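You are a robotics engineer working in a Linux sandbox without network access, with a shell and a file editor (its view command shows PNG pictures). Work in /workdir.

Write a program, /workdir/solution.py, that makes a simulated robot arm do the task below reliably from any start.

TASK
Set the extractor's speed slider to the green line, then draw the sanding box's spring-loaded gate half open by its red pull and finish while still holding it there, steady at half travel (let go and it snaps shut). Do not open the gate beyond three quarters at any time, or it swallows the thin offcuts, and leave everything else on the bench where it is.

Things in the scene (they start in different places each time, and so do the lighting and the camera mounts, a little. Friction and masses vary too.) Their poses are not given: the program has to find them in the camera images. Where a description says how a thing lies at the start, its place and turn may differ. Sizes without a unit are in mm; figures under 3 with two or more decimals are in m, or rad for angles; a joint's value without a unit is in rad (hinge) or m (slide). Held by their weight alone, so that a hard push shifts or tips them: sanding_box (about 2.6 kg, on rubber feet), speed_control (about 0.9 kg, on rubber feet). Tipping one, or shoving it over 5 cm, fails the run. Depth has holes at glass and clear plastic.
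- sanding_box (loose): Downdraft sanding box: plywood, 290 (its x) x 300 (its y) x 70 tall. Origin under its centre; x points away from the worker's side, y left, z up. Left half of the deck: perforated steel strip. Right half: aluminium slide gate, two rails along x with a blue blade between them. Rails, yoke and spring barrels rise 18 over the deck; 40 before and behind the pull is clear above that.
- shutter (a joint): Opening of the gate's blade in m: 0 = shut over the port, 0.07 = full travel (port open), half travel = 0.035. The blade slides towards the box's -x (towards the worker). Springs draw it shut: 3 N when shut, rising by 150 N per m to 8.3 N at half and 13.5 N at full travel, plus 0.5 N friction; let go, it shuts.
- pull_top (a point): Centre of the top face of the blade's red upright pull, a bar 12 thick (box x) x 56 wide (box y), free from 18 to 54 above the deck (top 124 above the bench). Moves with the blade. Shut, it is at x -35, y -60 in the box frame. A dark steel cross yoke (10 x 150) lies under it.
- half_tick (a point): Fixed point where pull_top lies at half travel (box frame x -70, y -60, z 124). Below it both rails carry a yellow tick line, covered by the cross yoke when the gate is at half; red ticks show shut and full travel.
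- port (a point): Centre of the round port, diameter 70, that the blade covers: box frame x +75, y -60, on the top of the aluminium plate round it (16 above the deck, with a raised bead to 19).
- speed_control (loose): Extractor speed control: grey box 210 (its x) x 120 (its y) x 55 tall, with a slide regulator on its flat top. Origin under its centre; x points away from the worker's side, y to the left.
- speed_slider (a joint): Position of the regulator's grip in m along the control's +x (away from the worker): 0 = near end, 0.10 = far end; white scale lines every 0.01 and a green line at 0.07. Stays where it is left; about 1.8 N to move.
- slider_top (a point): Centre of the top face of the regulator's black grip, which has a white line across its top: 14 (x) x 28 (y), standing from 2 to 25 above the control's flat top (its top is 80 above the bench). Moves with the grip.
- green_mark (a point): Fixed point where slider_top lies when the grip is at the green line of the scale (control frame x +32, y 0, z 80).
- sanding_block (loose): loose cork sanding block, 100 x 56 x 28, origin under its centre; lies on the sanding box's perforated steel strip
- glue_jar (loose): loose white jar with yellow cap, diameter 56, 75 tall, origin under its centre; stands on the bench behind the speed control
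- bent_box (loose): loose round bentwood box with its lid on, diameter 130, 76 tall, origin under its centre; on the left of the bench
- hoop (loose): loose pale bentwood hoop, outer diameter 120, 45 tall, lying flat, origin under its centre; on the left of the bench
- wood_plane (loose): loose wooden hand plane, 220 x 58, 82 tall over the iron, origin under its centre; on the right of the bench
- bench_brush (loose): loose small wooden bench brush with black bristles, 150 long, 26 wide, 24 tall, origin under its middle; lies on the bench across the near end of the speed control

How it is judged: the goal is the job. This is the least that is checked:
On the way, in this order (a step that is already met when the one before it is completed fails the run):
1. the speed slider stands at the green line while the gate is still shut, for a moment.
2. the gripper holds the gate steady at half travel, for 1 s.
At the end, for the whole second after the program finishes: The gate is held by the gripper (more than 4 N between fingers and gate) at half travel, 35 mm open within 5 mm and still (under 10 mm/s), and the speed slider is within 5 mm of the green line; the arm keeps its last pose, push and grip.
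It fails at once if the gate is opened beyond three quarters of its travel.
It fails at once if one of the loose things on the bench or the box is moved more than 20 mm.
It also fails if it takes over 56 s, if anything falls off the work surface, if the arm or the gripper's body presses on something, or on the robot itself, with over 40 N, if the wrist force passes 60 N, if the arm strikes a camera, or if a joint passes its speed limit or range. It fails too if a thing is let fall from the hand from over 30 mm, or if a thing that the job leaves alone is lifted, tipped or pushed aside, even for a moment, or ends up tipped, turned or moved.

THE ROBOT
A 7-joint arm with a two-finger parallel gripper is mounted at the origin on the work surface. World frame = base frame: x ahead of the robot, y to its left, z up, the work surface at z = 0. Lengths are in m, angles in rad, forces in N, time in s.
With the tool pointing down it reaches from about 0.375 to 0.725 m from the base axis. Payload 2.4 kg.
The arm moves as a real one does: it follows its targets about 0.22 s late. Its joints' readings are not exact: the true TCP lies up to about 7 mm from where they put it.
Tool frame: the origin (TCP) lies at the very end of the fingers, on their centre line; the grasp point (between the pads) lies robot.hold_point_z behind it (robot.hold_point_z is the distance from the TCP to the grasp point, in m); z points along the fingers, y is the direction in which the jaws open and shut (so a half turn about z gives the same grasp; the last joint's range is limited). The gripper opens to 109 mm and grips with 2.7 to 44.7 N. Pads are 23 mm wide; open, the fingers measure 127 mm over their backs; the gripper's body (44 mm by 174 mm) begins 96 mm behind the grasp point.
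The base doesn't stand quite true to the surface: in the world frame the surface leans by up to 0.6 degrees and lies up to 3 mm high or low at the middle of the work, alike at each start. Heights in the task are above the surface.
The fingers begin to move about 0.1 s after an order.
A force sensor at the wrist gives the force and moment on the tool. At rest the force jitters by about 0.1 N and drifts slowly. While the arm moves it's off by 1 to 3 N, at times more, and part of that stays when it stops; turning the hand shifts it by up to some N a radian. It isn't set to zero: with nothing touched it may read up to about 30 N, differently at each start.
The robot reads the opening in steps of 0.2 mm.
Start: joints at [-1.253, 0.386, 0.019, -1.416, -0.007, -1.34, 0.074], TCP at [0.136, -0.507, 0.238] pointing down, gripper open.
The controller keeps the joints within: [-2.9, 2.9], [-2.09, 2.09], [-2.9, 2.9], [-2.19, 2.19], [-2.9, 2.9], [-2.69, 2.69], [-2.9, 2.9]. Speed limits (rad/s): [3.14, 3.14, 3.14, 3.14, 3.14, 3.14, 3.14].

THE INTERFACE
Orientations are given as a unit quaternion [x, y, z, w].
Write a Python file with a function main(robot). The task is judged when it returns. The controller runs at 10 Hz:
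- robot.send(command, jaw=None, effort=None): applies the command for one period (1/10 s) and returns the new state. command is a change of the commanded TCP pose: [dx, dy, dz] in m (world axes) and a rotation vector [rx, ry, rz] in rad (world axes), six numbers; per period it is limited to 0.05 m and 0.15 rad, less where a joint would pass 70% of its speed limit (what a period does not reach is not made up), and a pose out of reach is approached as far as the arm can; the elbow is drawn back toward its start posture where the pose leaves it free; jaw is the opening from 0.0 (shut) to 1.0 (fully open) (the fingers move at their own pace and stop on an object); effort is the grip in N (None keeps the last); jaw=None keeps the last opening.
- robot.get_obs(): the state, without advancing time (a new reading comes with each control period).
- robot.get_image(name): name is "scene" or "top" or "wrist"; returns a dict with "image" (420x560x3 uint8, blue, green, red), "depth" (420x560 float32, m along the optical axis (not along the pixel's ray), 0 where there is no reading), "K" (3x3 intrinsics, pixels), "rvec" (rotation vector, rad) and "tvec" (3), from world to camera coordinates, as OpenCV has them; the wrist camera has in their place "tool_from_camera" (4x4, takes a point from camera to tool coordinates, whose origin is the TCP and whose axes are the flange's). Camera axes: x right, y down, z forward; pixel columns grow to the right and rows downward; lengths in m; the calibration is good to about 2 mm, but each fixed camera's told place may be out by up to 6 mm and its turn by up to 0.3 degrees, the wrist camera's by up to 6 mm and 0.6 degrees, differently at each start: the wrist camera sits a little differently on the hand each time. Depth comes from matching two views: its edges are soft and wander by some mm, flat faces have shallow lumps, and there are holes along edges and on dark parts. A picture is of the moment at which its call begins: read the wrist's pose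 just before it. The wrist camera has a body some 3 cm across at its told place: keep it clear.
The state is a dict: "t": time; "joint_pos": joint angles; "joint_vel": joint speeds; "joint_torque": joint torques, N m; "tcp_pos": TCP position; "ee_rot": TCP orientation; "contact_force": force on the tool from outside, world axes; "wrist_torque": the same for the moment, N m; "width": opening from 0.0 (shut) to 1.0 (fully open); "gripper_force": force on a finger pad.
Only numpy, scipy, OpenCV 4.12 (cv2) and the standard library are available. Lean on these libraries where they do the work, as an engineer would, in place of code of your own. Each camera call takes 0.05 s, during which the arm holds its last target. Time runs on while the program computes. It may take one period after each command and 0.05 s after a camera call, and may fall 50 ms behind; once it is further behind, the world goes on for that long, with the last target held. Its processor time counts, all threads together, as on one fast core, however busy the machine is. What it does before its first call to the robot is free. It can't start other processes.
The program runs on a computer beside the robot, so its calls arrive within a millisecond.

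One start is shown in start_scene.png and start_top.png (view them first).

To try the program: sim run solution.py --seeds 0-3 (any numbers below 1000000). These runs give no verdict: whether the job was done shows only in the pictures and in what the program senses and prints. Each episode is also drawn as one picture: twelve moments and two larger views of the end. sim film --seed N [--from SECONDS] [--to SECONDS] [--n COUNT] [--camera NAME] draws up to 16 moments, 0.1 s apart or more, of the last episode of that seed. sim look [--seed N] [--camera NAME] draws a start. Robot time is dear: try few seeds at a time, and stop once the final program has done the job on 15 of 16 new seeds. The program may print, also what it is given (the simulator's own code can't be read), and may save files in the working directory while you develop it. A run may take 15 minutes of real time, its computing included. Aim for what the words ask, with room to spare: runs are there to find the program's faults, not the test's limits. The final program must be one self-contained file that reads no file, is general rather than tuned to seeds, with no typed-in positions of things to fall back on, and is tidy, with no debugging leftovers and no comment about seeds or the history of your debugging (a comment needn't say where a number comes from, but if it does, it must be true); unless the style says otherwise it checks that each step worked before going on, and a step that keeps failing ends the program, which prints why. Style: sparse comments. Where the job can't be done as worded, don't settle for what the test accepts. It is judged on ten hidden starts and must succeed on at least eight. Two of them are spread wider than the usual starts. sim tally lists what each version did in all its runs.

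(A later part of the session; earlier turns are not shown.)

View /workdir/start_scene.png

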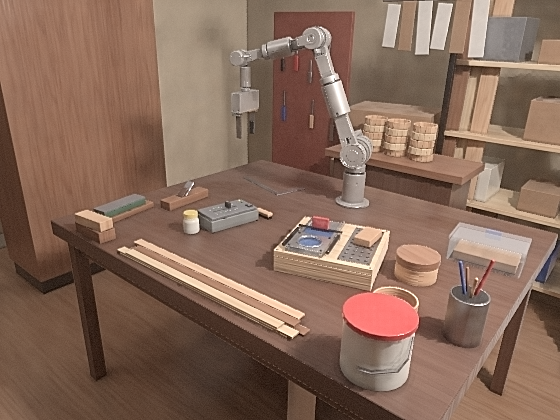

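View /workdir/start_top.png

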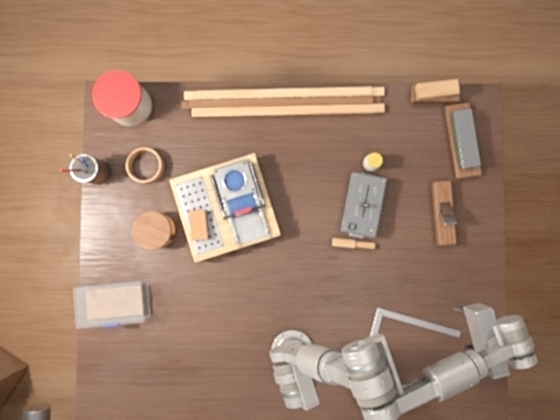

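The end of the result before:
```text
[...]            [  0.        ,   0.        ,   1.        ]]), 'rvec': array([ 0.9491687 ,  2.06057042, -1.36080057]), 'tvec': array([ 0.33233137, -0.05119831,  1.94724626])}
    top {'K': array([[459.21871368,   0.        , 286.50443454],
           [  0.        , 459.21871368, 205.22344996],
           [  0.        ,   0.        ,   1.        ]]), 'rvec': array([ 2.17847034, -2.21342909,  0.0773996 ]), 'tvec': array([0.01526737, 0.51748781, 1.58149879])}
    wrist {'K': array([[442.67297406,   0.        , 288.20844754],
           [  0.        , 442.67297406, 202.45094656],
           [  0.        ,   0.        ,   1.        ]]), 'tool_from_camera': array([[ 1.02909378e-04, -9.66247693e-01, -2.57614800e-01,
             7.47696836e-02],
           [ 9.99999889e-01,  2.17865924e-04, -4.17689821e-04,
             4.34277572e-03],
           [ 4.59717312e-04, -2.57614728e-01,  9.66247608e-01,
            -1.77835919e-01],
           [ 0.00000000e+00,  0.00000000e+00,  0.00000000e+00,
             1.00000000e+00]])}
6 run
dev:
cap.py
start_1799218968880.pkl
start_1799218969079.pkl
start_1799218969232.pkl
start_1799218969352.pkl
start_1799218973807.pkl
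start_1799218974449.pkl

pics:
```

```bash
cd /workdir; cat > dev/v.py <<'E'
import pickle,glob,cv2,numpy as np
fs=sorted(glob.glob('dev/start_*.pkl'))
ims=[];hs=[]
for f in fs:
    d=pickle.load(open(f,'rb'));c=d['top']
    ims.append(cv2.resize(c['image'][90:330,110:470],None,fx=1.8,fy=1.8,interpolation=cv2.INTER_CUBIC))
    v,u=np.mgrid[:420,:560];K=c['K'];z=c['depth']
    P=np.dstack([(u-K[0,2])/K[0,0]*z,(v-K[1,2])/K[1,1]*z,z])
    R=cv2.Rodrigues(c['rvec'])[0];W=(P-c['tvec'])@R
    h=cv2.applyColorMap(np.clip((W[...,2]+.02)/.16*255,0,255).astype('u1'),cv2.COLORMAP_TURBO);h[z==0]=0
    hs.append(cv2.resize(h[90:330,110:470],None,fx=1.8,fy=1.8,interpolation=cv2.INTER_NEAREST))
for n,a in(('a',ims),('b',hs)):
    cv2.imwrite(f'dev/{n}.png',np.vstack([np.hstack(a[i:i+2]) for i in(0,2,4)]))
cv2.imwrite('dev/c.png',d['wrist']['image'])
E
python3 dev/v.py
```

View /workdir/dev/a.png

View /workdir/dev/b.png

View /workdir/dev/c.png

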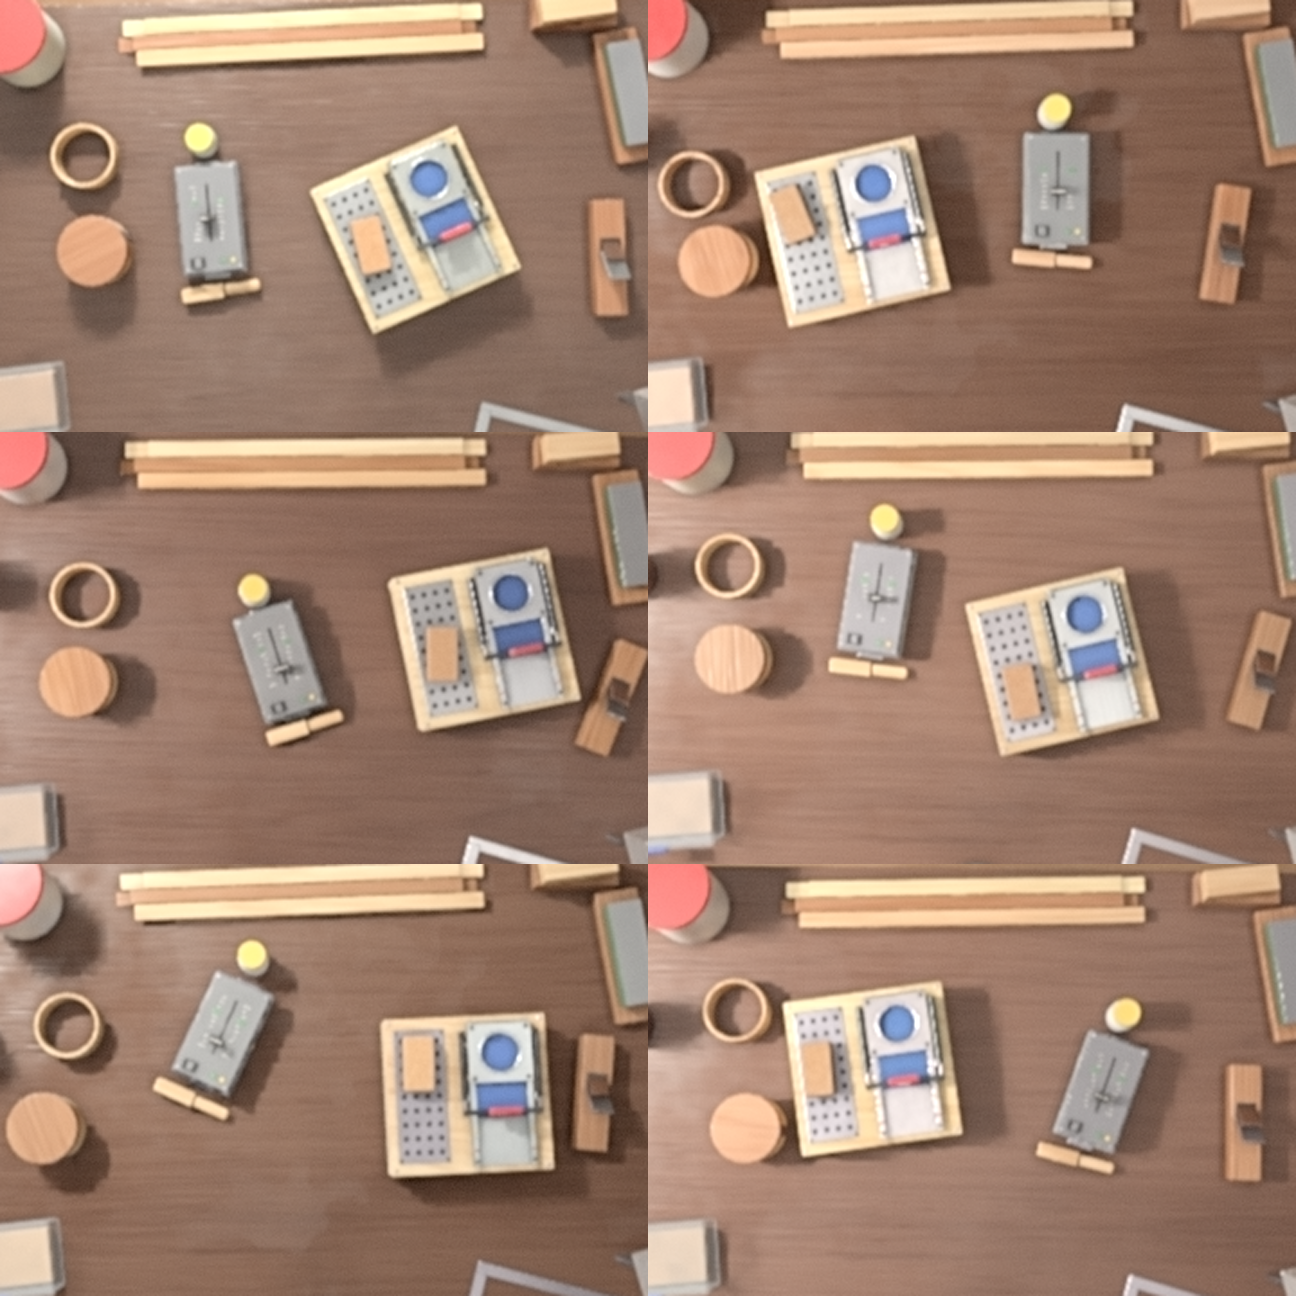

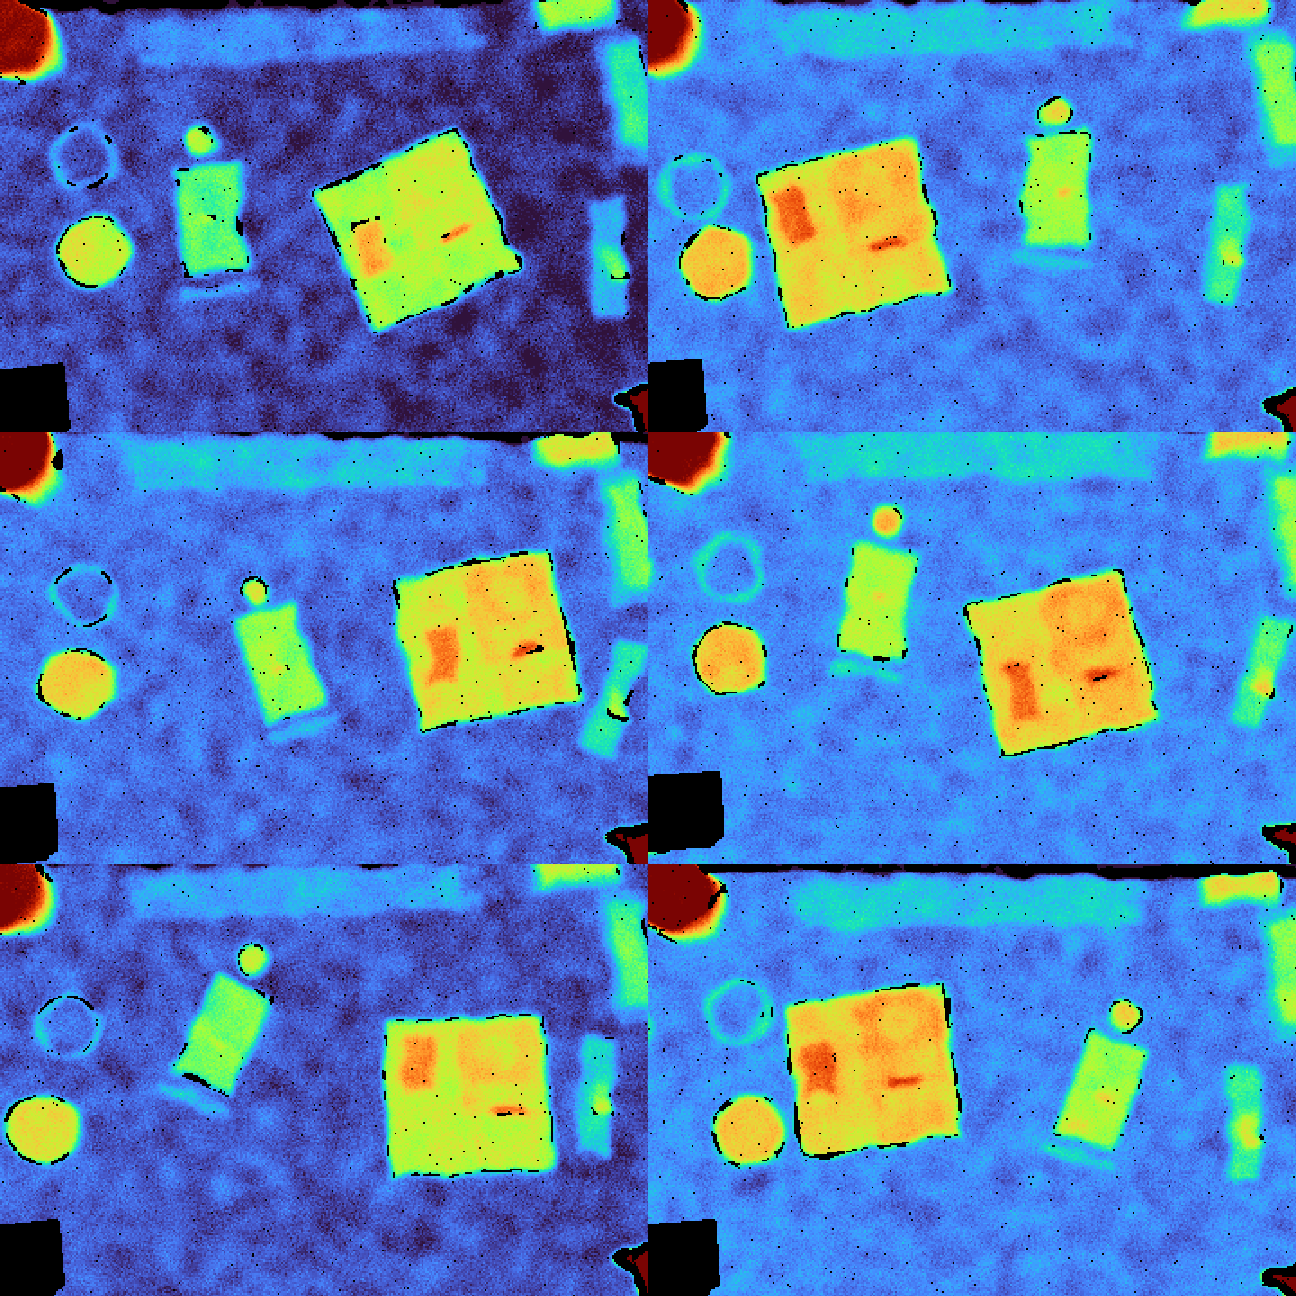

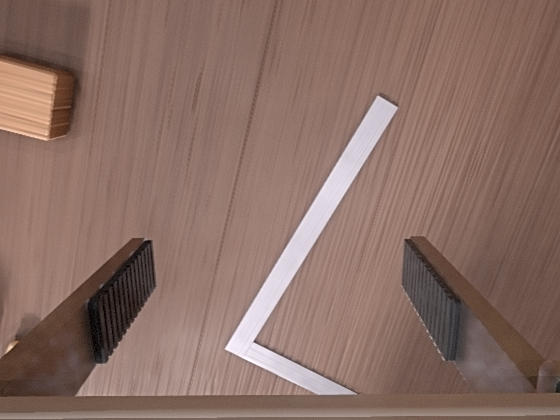

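```bash
cd /workdir; cat > dev/base.py <<'E'
import cv2
import numpy as np
from scipy.spatial.transform import Rotation

DT = 0.1
JAW_SPAN = 0.109
UP = np.array([0.0, 0.0, 1.0])


class StepFailed(Exception):
    pass


def heading(yaw):
    return np.array([np.cos(yaw), np.sin(yaw), 0.0])


def wrap(angle):
    return (angle + np.pi) % (2 * np.pi) - np.pi


def pointing_down(yaw):
    return Rotation.from_euler("xz", [np.pi, yaw])


class View:
    """A picture together with the camera's pose in the world."""

    def __init__(self, shot, rot, pos):
        self.image, self.depth, self.K = shot["image"], shot["depth"], shot["K"]
        self.rot, self.pos = rot, pos

    def rays(self, u, v):
        K = self.K
        return np.stack([(u - K[0, 2]) / K[0, 0], (v - K[1, 2]) / K[1, 1], np.ones(np.shape(u))], -1) @ self.rot.T

    def cloud(self):
        v, u = np.indices(self.depth.shape)
        depth = np.where(self.depth > 0, self.depth, np.nan)
        return self.pos + self.rays(u, v) * depth[..., None]

    def at_height(self, u, v, z):
        rays = self.rays(u, v)
        return self.pos + rays * ((z - self.pos[2]) / rays[..., 2:])


def fixed_view(robot, name):
    shot = robot.get_image(name)
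    rot = cv2.Rodrigues(np.asarray(shot["rvec"], float))[0].T
    return View(shot, rot, -rot @ np.ravel(shot["tvec"]))


def blobs(mask, min_area):
    count, labels, stats, _ = cv2.connectedComponentsWithStats(mask.astype(np.uint8))
    return [labels == i for i in range(1, count) if stats[i, cv2.CC_STAT_AREA] >= min_area]


def rectangle(points):
    """Centre, length, width and yaw of the long side of the least rectangle round the points."""
    centre, (a, b), angle = cv2.minAreaRect(np.float32(points[:, :2]))
    yaw = np.radians(angle) + (0 if a >= b else np.pi / 2)
    return np.array(centre), max(a, b), min(a, b), wrap(2 * yaw) / 2


def is_red(image):
    b, g, r = np.moveaxis(image.astype(float), -1, 0)
    return (r > 1.5 * g) & (r > 1.25 * b) & (b > 0.8 * g) & (r > 70)


def is_blue(image):
    b, g, r = np.moveaxis(image.astype(float), -1, 0)
    return (b > 1.35 * r) & (b > 1.1 * g) & (b > 60)


def survey(view):
    cloud = view.cloud()
    x, y, z = np.moveaxis(cloud, -1, 0)
    near = (x > 0.2) & (x < 0.95) & (np.abs(y) < 0.65)
    bench = near & (np.abs(z - np.median(z[near])) < 0.02)
    basis = np.dstack([x, y, np.ones_like(x)])
    for _ in range(2):
        height = z - basis @ np.linalg.lstsq(basis[bench], z[bench], rcond=None)[0]
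        bench = near & (np.abs(height) < 0.008)
    raised = (near & (height > 0.036) & (height < 0.15)).astype(np.uint8)
    raised = cv2.morphologyEx(cv2.medianBlur(raised, 3), cv2.MORPH_OPEN, np.ones((5, 5)))
    v, u = np.indices(z.shape)
    hsv = cv2.cvtColor(view.image, cv2.COLOR_BGR2HSV)
    out = {}
    grey = (raised > 0) & (hsv[..., 1] < 60)
    grey = cv2.morphologyEx(cv2.medianBlur(grey.astype(np.uint8), 5), cv2.MORPH_OPEN, np.ones((13, 13)))
    best = 9
    for m in blobs(grey, 700):
        c, a, b, yaw = rectangle(view.at_height(u[m], v[m], 0.055))
        cost = abs(a - 0.21) + abs(b - 0.12) + 2 * abs(np.nanmedian(height[m]) - 0.055)
        if cost < best:
            best = cost; out['control'] = (np.r_[c, 0.055], yaw, cost)
    best = 9
    for m in blobs((raised > 0) & is_red(view.image), 12):
        p = view.at_height(u[m], v[m], 0.118)
        c, a, b, _ = rectangle(p)
        if a > 0.09: continue
        for q in blobs((raised > 0) & is_blue(view.image), 100):
            pc, pa, pb, _ = rectangle(view.at_height(u[q], v[q], 0.08))
            d = pc - c
            cost = abs(np.linalg.norm(d) - 0.11) + abs(pa - 0.07) + abs(pb - 0.07) + abs(a - 0.056)
            if cost < best:
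                best = cost; out['pull'] = (np.r_[c, 0.124], np.arctan2(d[1], d[0]), cost)
    return out


class Arm:
    def __init__(self, robot):
        self.robot = robot
        self.obs = robot.get_obs()
        self.pos = np.array(self.obs["tcp_pos"])
        self.rot = Rotation.from_quat(self.obs["ee_rot"])

    def step(self, pos, rot, **grip):
        self.obs = self.robot.send(np.r_[pos - self.pos, (rot * self.rot.inv()).as_rotvec()], **grip)
        self.pos, self.rot = pos, rot
        if hasattr(self,'log'): self.log.append((pos,self.obs))

    def wait(self, seconds, **grip):
        for _ in range(round(seconds / DT)):
            self.step(self.pos, self.rot, **grip)

    def yaw(self):
        m = self.rot.as_matrix()
        return np.arctan2(m[1, 0], m[0, 0])

    def swing(self, goal, yaw):
        def polar(p, yaw):
            az = np.arctan2(p[1], p[0])
            return np.array([np.hypot(p[0], p[1]), az, p[2], wrap(yaw - az)])
        a, b = polar(self.pos, self.yaw()), polar(goal, yaw)
        n = int(max(np.max(np.abs(b - a) / [0.02, 0.055, 0.02, 0.08]), 6)) + 1
        for k in range(1, n + 1):
            r, az, z, turn = a + (b - a) * (1 - np.cos(np.pi * k / n)) / 2
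            self.step(r * heading(az) + z * UP, pointing_down(az + turn))

    def line(self, goal, speed, yaw=None):
        start = self.pos
        rot = self.rot if yaw is None else pointing_down(yaw)
        n = max(int(np.linalg.norm(goal - start) / speed / DT) + 1, 3)
        for k in range(1, n + 1):
            self.step(start + (goal - start) * (1 - np.cos(np.pi * k / n)) / 2, rot)
E
cat dev/base.py > dev/e1.py; cat >> dev/e1.py <<'E'

import pickle,time
def main(robot):
    s=survey(fixed_view(robot,'top')); print(s)
    arm=Arm(robot); arm.log=[]; shots=[]
    def snap(n):
        o=robot.get_obs(); shots.append((n,o,robot.get_image('wrist')))
        print(n,round(o['t'],1),(o['tcp_pos']-arm.pos).round(4),(Rotation.from_quat(o['ee_rot'])*arm.rot.inv()).as_rotvec().round(4),o['joint_pos'].round(2),o['width'])
    snap('open')
    arm.wait(1.2,jaw=0.0); snap('shut')
    arm.wait(.1,jaw=1.0)
    for k,top in(('control',0.08),('pull',0.124)):
        p,yaw,_=s[k]; az=np.arctan2(p[1],p[0])
        ty=yaw-np.pi/2 if yaw>az else yaw+np.pi/2
        arm.swing(np.r_[p[:2],0.21],ty); arm.wait(.6); snap(k+'hi')
        arm.line(np.r_[p[:2],top+0.05],.1); arm.wait(.6); snap(k+'mid')
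        arm.line(np.r_[p[:2],top+0.018],.1); arm.wait(.8,jaw=.37); snap(k+'lo')
        arm.wait(.1,jaw=1.0); arm.line(np.r_[p[:2],0.21],.15)
    pickle.dump((s,shots,arm.log),open('/workdir/dev/e1_%d.pkl'%(time.time()*1000),'wb'))
E
cat > dev/t.py <<'E'
from base import *
import pickle,glob
class R:
    def get_image(s,n): return d[n]
for f in sorted(glob.glob('dev/start_*.pkl')):
    d=pickle.load(open(f,'rb')); s=survey(fixed_view(R(),'top'))
    print({k:(v[0].round(3),round(np.degrees(v[1]),1),round(v[2],3)) for k,v in s.items()})
E
python3 dev/t.py
```

```text
{'control': (array([0.511, 0.225, 0.055]), np.float64(3.4), np.float64(0.015)), 'pull': (array([ 0.469, -0.228,  0.124]), np.float64(21.3), np.float64(0.024))}
{'control': (array([ 0.565, -0.163,  0.055]), np.float64(-0.9), np.float64(0.015)), 'pull': (array([0.465, 0.148, 0.124]), np.float64(13.7), np.float64(0.033))}
{'control': (array([0.49 , 0.079, 0.055]), np.float64(19.3), np.float64(0.012)), 'pull': (array([ 0.516, -0.375,  0.124]), np.float64(9.8), np.float64(0.035))}
{'control': (array([0.576, 0.203, 0.055]), np.float64(-5.6), np.float64(0.014)), 'pull': (array([ 0.452, -0.22 ,  0.124]), np.float64(15.2), np.float64(0.028))}
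{'control': (array([0.592, 0.185, 0.055]), np.float64(-25.9), np.float64(0.024)), 'pull': (array([ 0.434, -0.332,  0.124]), np.float64(1.3), np.float64(0.022))}
{'control': (array([ 0.494, -0.232,  0.055]), np.float64(-20.0), np.float64(0.02)), 'pull': (array([0.508, 0.136, 0.124]), np.float64(10.5), np.float64(0.032))}
```

```bash
cd /workdir; sim run dev/e1.py --seeds 2-4; cat > dev/v2.py <<'E'
import pickle,glob,cv2,numpy as np
for i,f in enumerate(sorted(glob.glob('dev/e1_*.pkl'))):
    s,shots,log=pickle.load(open(f,'rb'))
    a=[x[2]['image'] for x in shots]
    dd=shots[3][2]['depth'];a.append(cv2.applyColorMap(np.clip((dd-.12)/.2*255,0,255).astype('u1'),cv2.COLORMAP_TURBO))
    a=[a[0],a[1],a[8]]+a[2:8]
    cv2.imwrite(f'dev/w{i}.png',np.vstack([np.hstack(a[i:i+3]) for i in(0,3,6)]))
E
python3 dev/v2.py
```

View /workdir/dev/w0.png

View /workdir/dev/w2.png

```text
seed 2: ran (14.82 s, 0.07 s of it while the program computed)
  peaks (forces smoothed over 0.04 s; joint_speed as a share of its limit): {'wrist_N': 1.36, 'joint_speed': 0.27}
  printed:
    {'control': (array([0.48670009, 0.07510774, 0.055     ]), np.float64(0.3179093290689472), np.float64(0.01958581041484292)), 'pull': (array([ 0.51599509, -0.37696415,  0.124     ]), np.float64(0.18485620810991993), np.float64(0.03242544338197715))}
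    open 0.1 [0. 0. 0.] [0. 0. 0.] [-1.25  0.39  0.02 -1.42 -0.   -1.34  0.08] 1.0003305785123966
    shut 1.4 [ 0. -0.  0.] [-0. -0. -0.] [-1.25  0.39  0.02 -1.42 -0.   -1.34  0.08] 0.004903581267217631
    controlhi 4.8 [-0.0036 -0.0018  0.0015] [-0.0028  0.0028 -0.0031] [ 0.09  0.31  0.18 -1.61 -0.06 -1.24  1.54] 1.0003305785123966
    controlmid 6.3 [-0.0032 -0.0014  0.0012] [-0.0025  0.0034 -0.0024] [ 0.16  0.39  0.09 -1.73 -0.04 -1.03  1.52] 1.0003305785123966
    controllo 7.5 [-0.0036 -0.0015  0.0009] [-0.0027  0.0042 -0.0024] [ 0.19  0.44  0.04 -1.77 -0.02 -0.94  1.5 ] 0.3710376492194674
    pullhi 10.6 [-0.0024 -0.0006  0.0013] [-0.0019  0.0029 -0.0008] [-0.58  0.65  0.02 -1.05 -0.01 -1.44  0.82] 1.0003305785123966
    pullmid 11.6 [-0.003  -0.0014  0.0012] [-0.0019  0.0035 -0.0025] [-0.59  0.66  0.03 -1.13 -0.02 -1.35  0.83] 1.0003305785123966
    pulllo 12.9 [-0.003  -0.0013  0.001 ] [-0.0018  0.0035 -0.0024] [-0.6   0.68  0.05 -1.19 -0.03 -1.27  0.83] 0.3710376492194674
seed 3: ran (16.12 s, 0.07 s of it while the program computed)
  peaks (forces smoothed over 0.04 s; joint_speed as a share of its limit): {'wrist_N': 0.78, 'joint_speed': 0.31}
  printed:
    {'control': (array([0.57831395, 0.20168036, 0.055     ]), np.float64(-0.11172906195069388), np.float64(0.01133598634408707)), 'pull': (array([ 0.45220628, -0.22010444,  0.124     ]), np.float64(0.26597111060816253), np.float64(0.028243495923186306))}
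    open 0.1 [0. 0. 0.] [0. 0. 0.] [-1.25  0.39  0.02 -1.42 -0.   -1.34  0.08] 1.0003305785123966
    shut 1.4 [0. 0. 0.] [-0. -0. -0.] [-1.25  0.39  0.02 -1.42 -0.   -1.34  0.08] 0.004903581267217631
    controlhi 5.1 [-0.0028 -0.0019  0.0012] [ 0.0006 -0.0036 -0.0031] [ 0.12  0.54  0.47 -1.27 -0.24 -1.39 -0.88] 1.0003305785123966
    controlmid 6.6 [-0.0042 -0.0018  0.0005] [-0.0003 -0.0012 -0.002 ] [ 0.23  0.6   0.28 -1.38 -0.17 -1.19 -0.93] 1.0003305785123966
    controllo 7.8 [-0.0038 -0.0016  0.0006] [ 0.0002 -0.0021 -0.0022] [ 0.28  0.64  0.19 -1.41 -0.12 -1.11 -0.97] 0.3710376492194674
    pullhi 11.9 [-0.0027 -0.0011  0.0013] [-0.0024  0.0028  0.1288] [-0.15  0.43 -0.34 -1.48  0.14 -1.26  0.66] 1.0003305785123966
    pullmid 12.9 [-0.0031 -0.0013 -0.0001] [-0.0016  0.0057  0.1285] [-0.22  0.43 -0.24 -1.57  0.11 -1.16  0.7 ] 1.0003305785123966
    pulllo 14.2 [-0.0031 -0.0013  0.0001] [-0.0016  0.0052  0.1285] [-0.27  0.45 -0.16 -1.63  0.07 -1.07  0.72] 0.3710376492194674
seed 4: ran (16.32 s, 0.07 s of it while the program computed)
  peaks (forces smoothed over 0.04 s; joint_speed as a share of its limit): {'wrist_N': 0.8, 'joint_speed': 0.38}
  printed:
    {'control': (array([ 0.49255353, -0.23411542,  0.055     ]), np.float64(-0.34404925385348406), np.float64(0.01967362054658793)), 'pull': (array([0.5082534 , 0.13581562, 0.124     ]), np.float64(0.18458878942298415), np.float64(0.03243649546004466))}
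    open 0.1 [0. 0. 0.] [0. 0. 0.] [-1.25  0.39  0.02 -1.42 -0.   -1.34  0.08] 1.0003305785123966
    shut 1.4 [-0.  0.  0.] [-0. -0. -0.] [-1.25  0.39  0.02 -1.42 -0.   -1.34  0.08] 0.004903581267217631
    controlhi 4.0 [-0.0032 -0.0016  0.0013] [-0.0003  0.0039 -0.0026] [-0.41  0.44  0.04 -1.41 -0.02 -1.29  1.55] 1.0003305785123966
    controlmid 5.5 [-0.0029 -0.0014  0.0014] [-0.0002  0.0036 -0.0024] [-0.4   0.5   0.02 -1.55 -0.01 -1.09  1.55] 1.0003305785123966
    controllo 6.7 [-0.0029 -0.0013  0.0013] [-0.0001  0.0038 -0.0024] [-0.39  0.54  0.01 -1.59 -0.01 -1.02  1.54] 0.3710376492194674
    pullhi 12.1 [-0.003  -0.0015  0.0019] [ 0.0018 -0.0046 -0.0066] [ 0.05  0.35  0.4  -1.55 -0.14 -1.26 -1.29] 1.0003305785123966
    pullmid 13.1 [-0.004  -0.0017  0.0006] [ 0.0011 -0.0011 -0.0063] [ 0.14  0.39  0.27 -1.6  -0.11 -1.17 -1.32] 1.0003305785123966
    pulllo 14.4 [-0.0039 -0.0016  0.0006] [ 0.0013 -0.0015 -0.0064] [ 0.21  0.43  0.16 -1.63 -0.08 -1.09 -1.35] 0.3710376492194674
seed 2 drawn, picture: /workdir/pics/film_9_2.png
seed 3 drawn, picture: /workdir/pics/film_9_3.png
seed 4 drawn, picture: /workdir/pics/film_9_4.png
3 run
```

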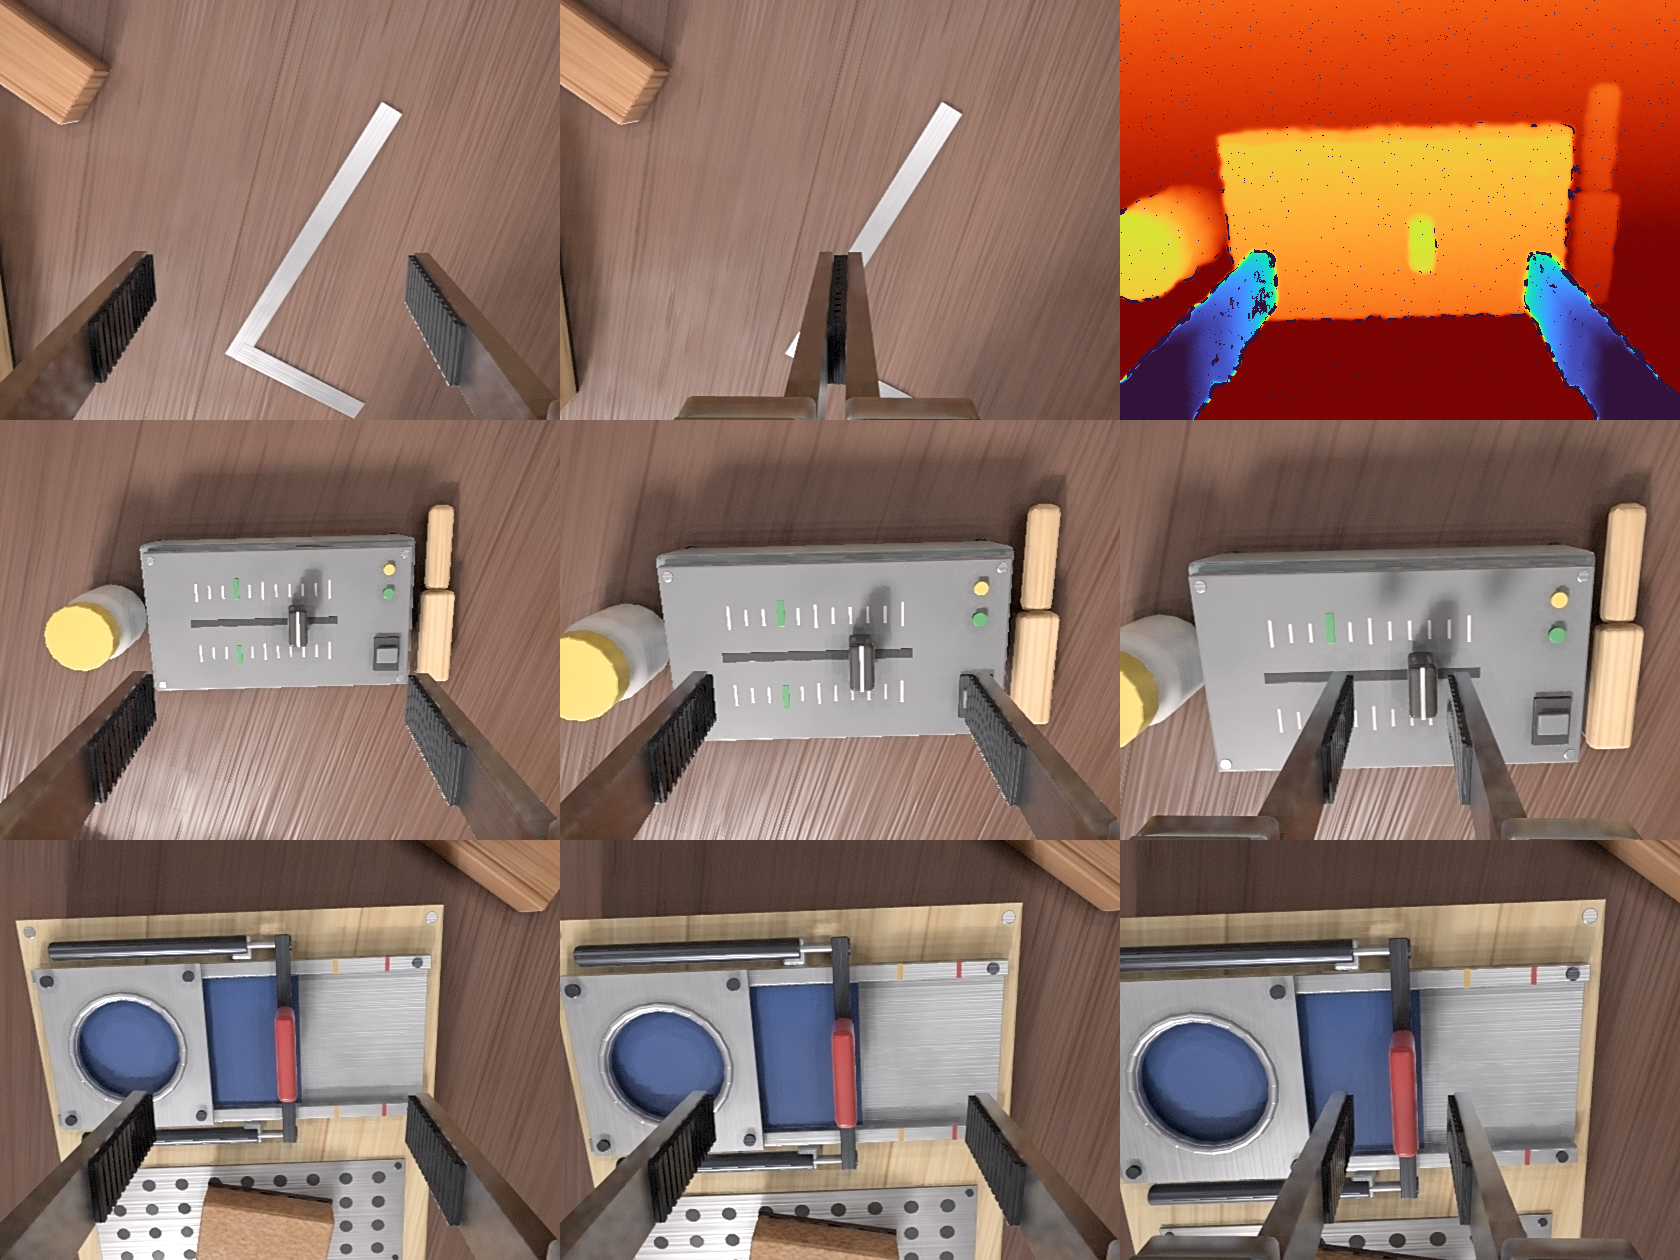

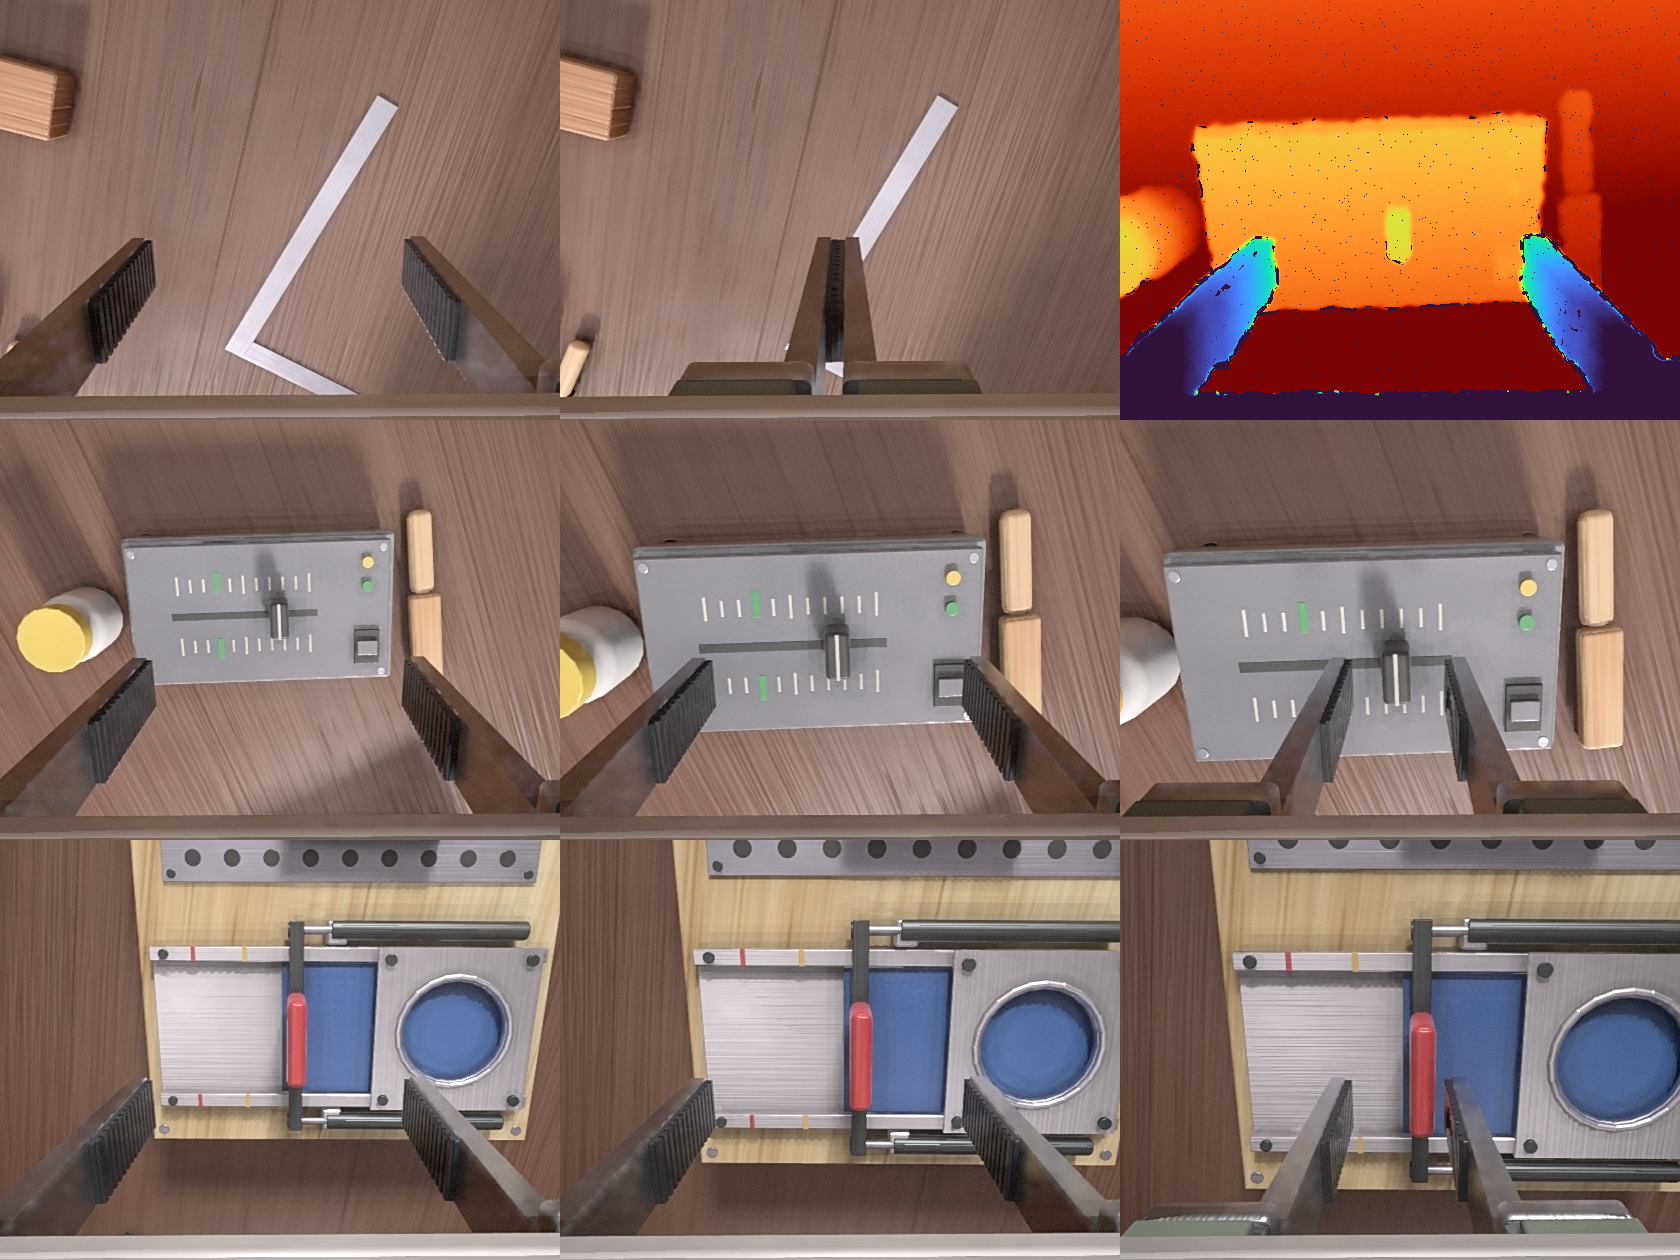

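```bash
cd /workdir; cat > dev/t2.py <<'E'
from base import *
import pickle,glob
ims=[]
for i,f in enumerate(sorted(glob.glob('dev/e1_*.pkl'))):
    s,shots,log=pickle.load(open(f,'rb'))
    for n,o,sh in shots:
        T=sh['tool_from_camera'];R=Rotation.from_quat(o['ee_rot']).as_matrix()
        v=View(sh,R@T[:3,:3],o['tcp_pos']+R@T[:3,3]);c=v.cloud();z=c[...,2]
        out=[]
        for h in (0,.055,.07,.08,.086,.124):
            m=np.abs(z-h)<.008
            if m.sum()>100: out.append((h,int(m.sum()),round(np.median(z[m])*1e3,1)))
        print(i,n,out)
    sh=shots[0][2]
    c=View(sh,T[:3,:3],T[:3,3]).cloud()
    for side in(1,-1):
        m=(c[...,2]>-.06)&(c[...,2]<-.01)&(c[...,1]*side>0)
        p=c[m];print(' finger',side,np.percentile(p*1e3,[10,50,90],axis=0).round(1).T.tolist())
for f in sorted(glob.glob('dev/start_*.pkl')):
    sh=pickle.load(open(f,'rb'))['wrist']
    d=cv2.applyColorMap(np.clip((sh['depth']-.14)/.08*255,0,255).astype('u1'),cv2.COLORMAP_TURBO)
    ims.append(np.hstack([cv2.resize(a[220:320,u:u+80],None,fx=3,fy=3,interpolation=cv2.INTER_NEAREST) for a in(sh['image'],d) for u in(100,380)]))
cv2.imwrite('dev/a.png',np.vstack([np.hstack(ims[i:i+2]) for i in(0,2,4)]))
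E
python3 dev/t2.py
```

View /workdir/dev/a.png

```text
0 open [(0, 194795, np.float64(5.2))]
0 shut [(0, 203648, np.float64(5.1))]
0 controlhi [(0, 111748, np.float64(6.5)), (0.055, 30148, np.float64(61.9)), (0.07, 22613, np.float64(62.8)), (0.08, 4341, np.float64(82.8)), (0.086, 3916, np.float64(83.0))]
0 controlmid [(0, 108530, np.float64(6.5)), (0.055, 51228, np.float64(61.8)), (0.07, 29125, np.float64(62.6)), (0.08, 6359, np.float64(82.5)), (0.086, 5585, np.float64(82.7)), (0.124, 302, np.float64(126.3))]
0 controllo [(0, 100708, np.float64(6.3)), (0.055, 62834, np.float64(61.7)), (0.07, 33511, np.float64(62.6)), (0.08, 4376, np.float64(82.2)), (0.086, 3479, np.float64(83.1)), (0.124, 1496, np.float64(123.9))]
0 pullhi [(0, 65696, np.float64(6.2)), (0.055, 725, np.float64(55.7)), (0.07, 26234, np.float64(76.7)), (0.08, 82613, np.float64(79.6)), (0.086, 78595, np.float64(84.3)), (0.124, 1676, np.float64(129.5))]
0 pullmid [(0, 59148, np.float64(6.1)), (0.055, 542, np.float64(55.7)), (0.07, 30777, np.float64(76.7)), (0.08, 92224, np.float64(79.8)), (0.086, 89144, np.float64(84.7)), (0.124, 2235, np.float64(129.5))]
0 pulllo [(0, 59548, np.float64(6.0)), (0.055, 635, np.float64(55.9)), (0.07, 32509, np.float64(76.6)), (0.08, 93938, np.float64(80.2)), (0.086, 95668, np.float64(85.1)), (0.124, 3103, np.float64(129.5))]
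 finger 1 [[-12.9, -0.2, 5.6], [54.7, 55.6, 61.8], [-58.5, -43.4, -19.2]]
 finger -1 [[-12.4, -0.4, 6.2], [-59.9, -54.4, -53.4], [-58.1, -43.5, -18.8]]
1 open [(0, 28870, np.float64(7.4)), (0.055, 1313, np.float64(48.0))]
1 shut [(0, 37859, np.float64(7.3)), (0.055, 1954, np.float64(48.4))]
1 controlhi [(0.055, 5980, np.float64(56.6)), (0.07, 39628, np.float64(67.6)), (0.08, 6760, np.float64(82.5)), (0.086, 6733, np.float64(86.6))]
1 controlmid [(0.055, 6496, np.float64(57.1)), (0.07, 60628, np.float64(67.3)), (0.08, 3606, np.float64(80.9)), (0.086, 3559, np.float64(87.2)), (0.124, 219, np.float64(126.6))]
1 controllo [(0.055, 8004, np.float64(57.0)), (0.07, 75072, np.float64(67.2)), (0.08, 2012, np.float64(75.1)), (0.086, 2412, np.float64(91.1)), (0.124, 1520, np.float64(124.4))]
1 pullhi [(0, 27627, np.float64(7.2)), (0.055, 591, np.float64(54.7)), (0.07, 2229, np.float64(74.2)), (0.08, 61714, np.float64(83.0)), (0.086, 86435, np.float64(84.2)), (0.124, 715, np.float64(126.0))]
1 pullmid [(0, 25226, np.float64(7.3)), (0.055, 433, np.float64(54.1)), (0.07, 2078, np.float64(75.2)), (0.08, 66150, np.float64(82.8)), (0.086, 97422, np.float64(84.1)), (0.124, 905, np.float64(126.2))]
1 pulllo [(0, 27758, np.float64(7.3)), (0.055, 492, np.float64(54.6)), (0.07, 2552, np.float64(76.0)), (0.08, 63371, np.float64(82.5)), (0.086, 95888, np.float64(84.0)), (0.124, 1192, np.float64(126.2))]
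 finger 1 [[-7.9, 5.3, 10.7], [53.9, 54.8, 61.6], [-56.9, -41.0, -18.0]]
 finger -1 [[-8.1, 5.3, 10.7], [-61.1, -54.4, -53.7], [-56.7, -41.2, -18.6]]
2 open [(0, 185311, np.float64(1.1))]
2 shut [(0, 192214, np.float64(1.0))]
2 controlhi [(0, 139026, np.float64(2.2)), (0.055, 35713, np.float64(57.7)), (0.07, 1807, np.float64(70.8)), (0.08, 4097, np.float64(79.2)), (0.086, 3339, np.float64(79.5))]
2 controlmid [(0, 117422, np.float64(1.8)), (0.055, 54608, np.float64(57.5)), (0.07, 2418, np.float64(69.0)), (0.08, 2872, np.float64(79.0)), (0.086, 2100, np.float64(80.3)), (0.124, 442, np.float64(126.6))]
2 controllo [(0, 104516, np.float64(1.5)), (0.055, 65416, np.float64(57.6)), (0.07, 2074, np.float64(65.6)), (0.08, 1941, np.float64(81.7)), (0.086, 1652, np.float64(82.2)), (0.124, 1459, np.float64(124.6))]
2 pullhi [(0, 72555, np.float64(2.2)), (0.055, 701, np.float64(57.3)), (0.07, 59763, np.float64(75.2)), (0.08, 88732, np.float64(76.8)), (0.086, 52885, np.float64(85.1)), (0.124, 1545, np.float64(126.6))]
2 pullmid [(0, 57464, np.float64(2.1)), (0.055, 500, np.float64(57.3)), (0.07, 65236, np.float64(75.1)), (0.08, 100748, np.float64(76.9)), (0.086, 63016, np.float64(85.0)), (0.124, 2123, np.float64(126.7))]
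2 pulllo [(0, 44877, np.float64(1.9)), (0.055, 644, np.float64(57.9)), (0.07, 70148, np.float64(74.9)), (0.08, 109052, np.float64(77.0)), (0.086, 71193, np.float64(85.3)), (0.124, 2794, np.float64(126.8))]
 finger 1 [[-7.0, 5.7, 11.6], [54.0, 55.5, 61.3], [-56.2, -42.8, -18.9]]
 finger -1 [[-7.6, 4.1, 11.0], [-61.1, -55.2, -53.9], [-56.4, -42.4, -18.2]]
```

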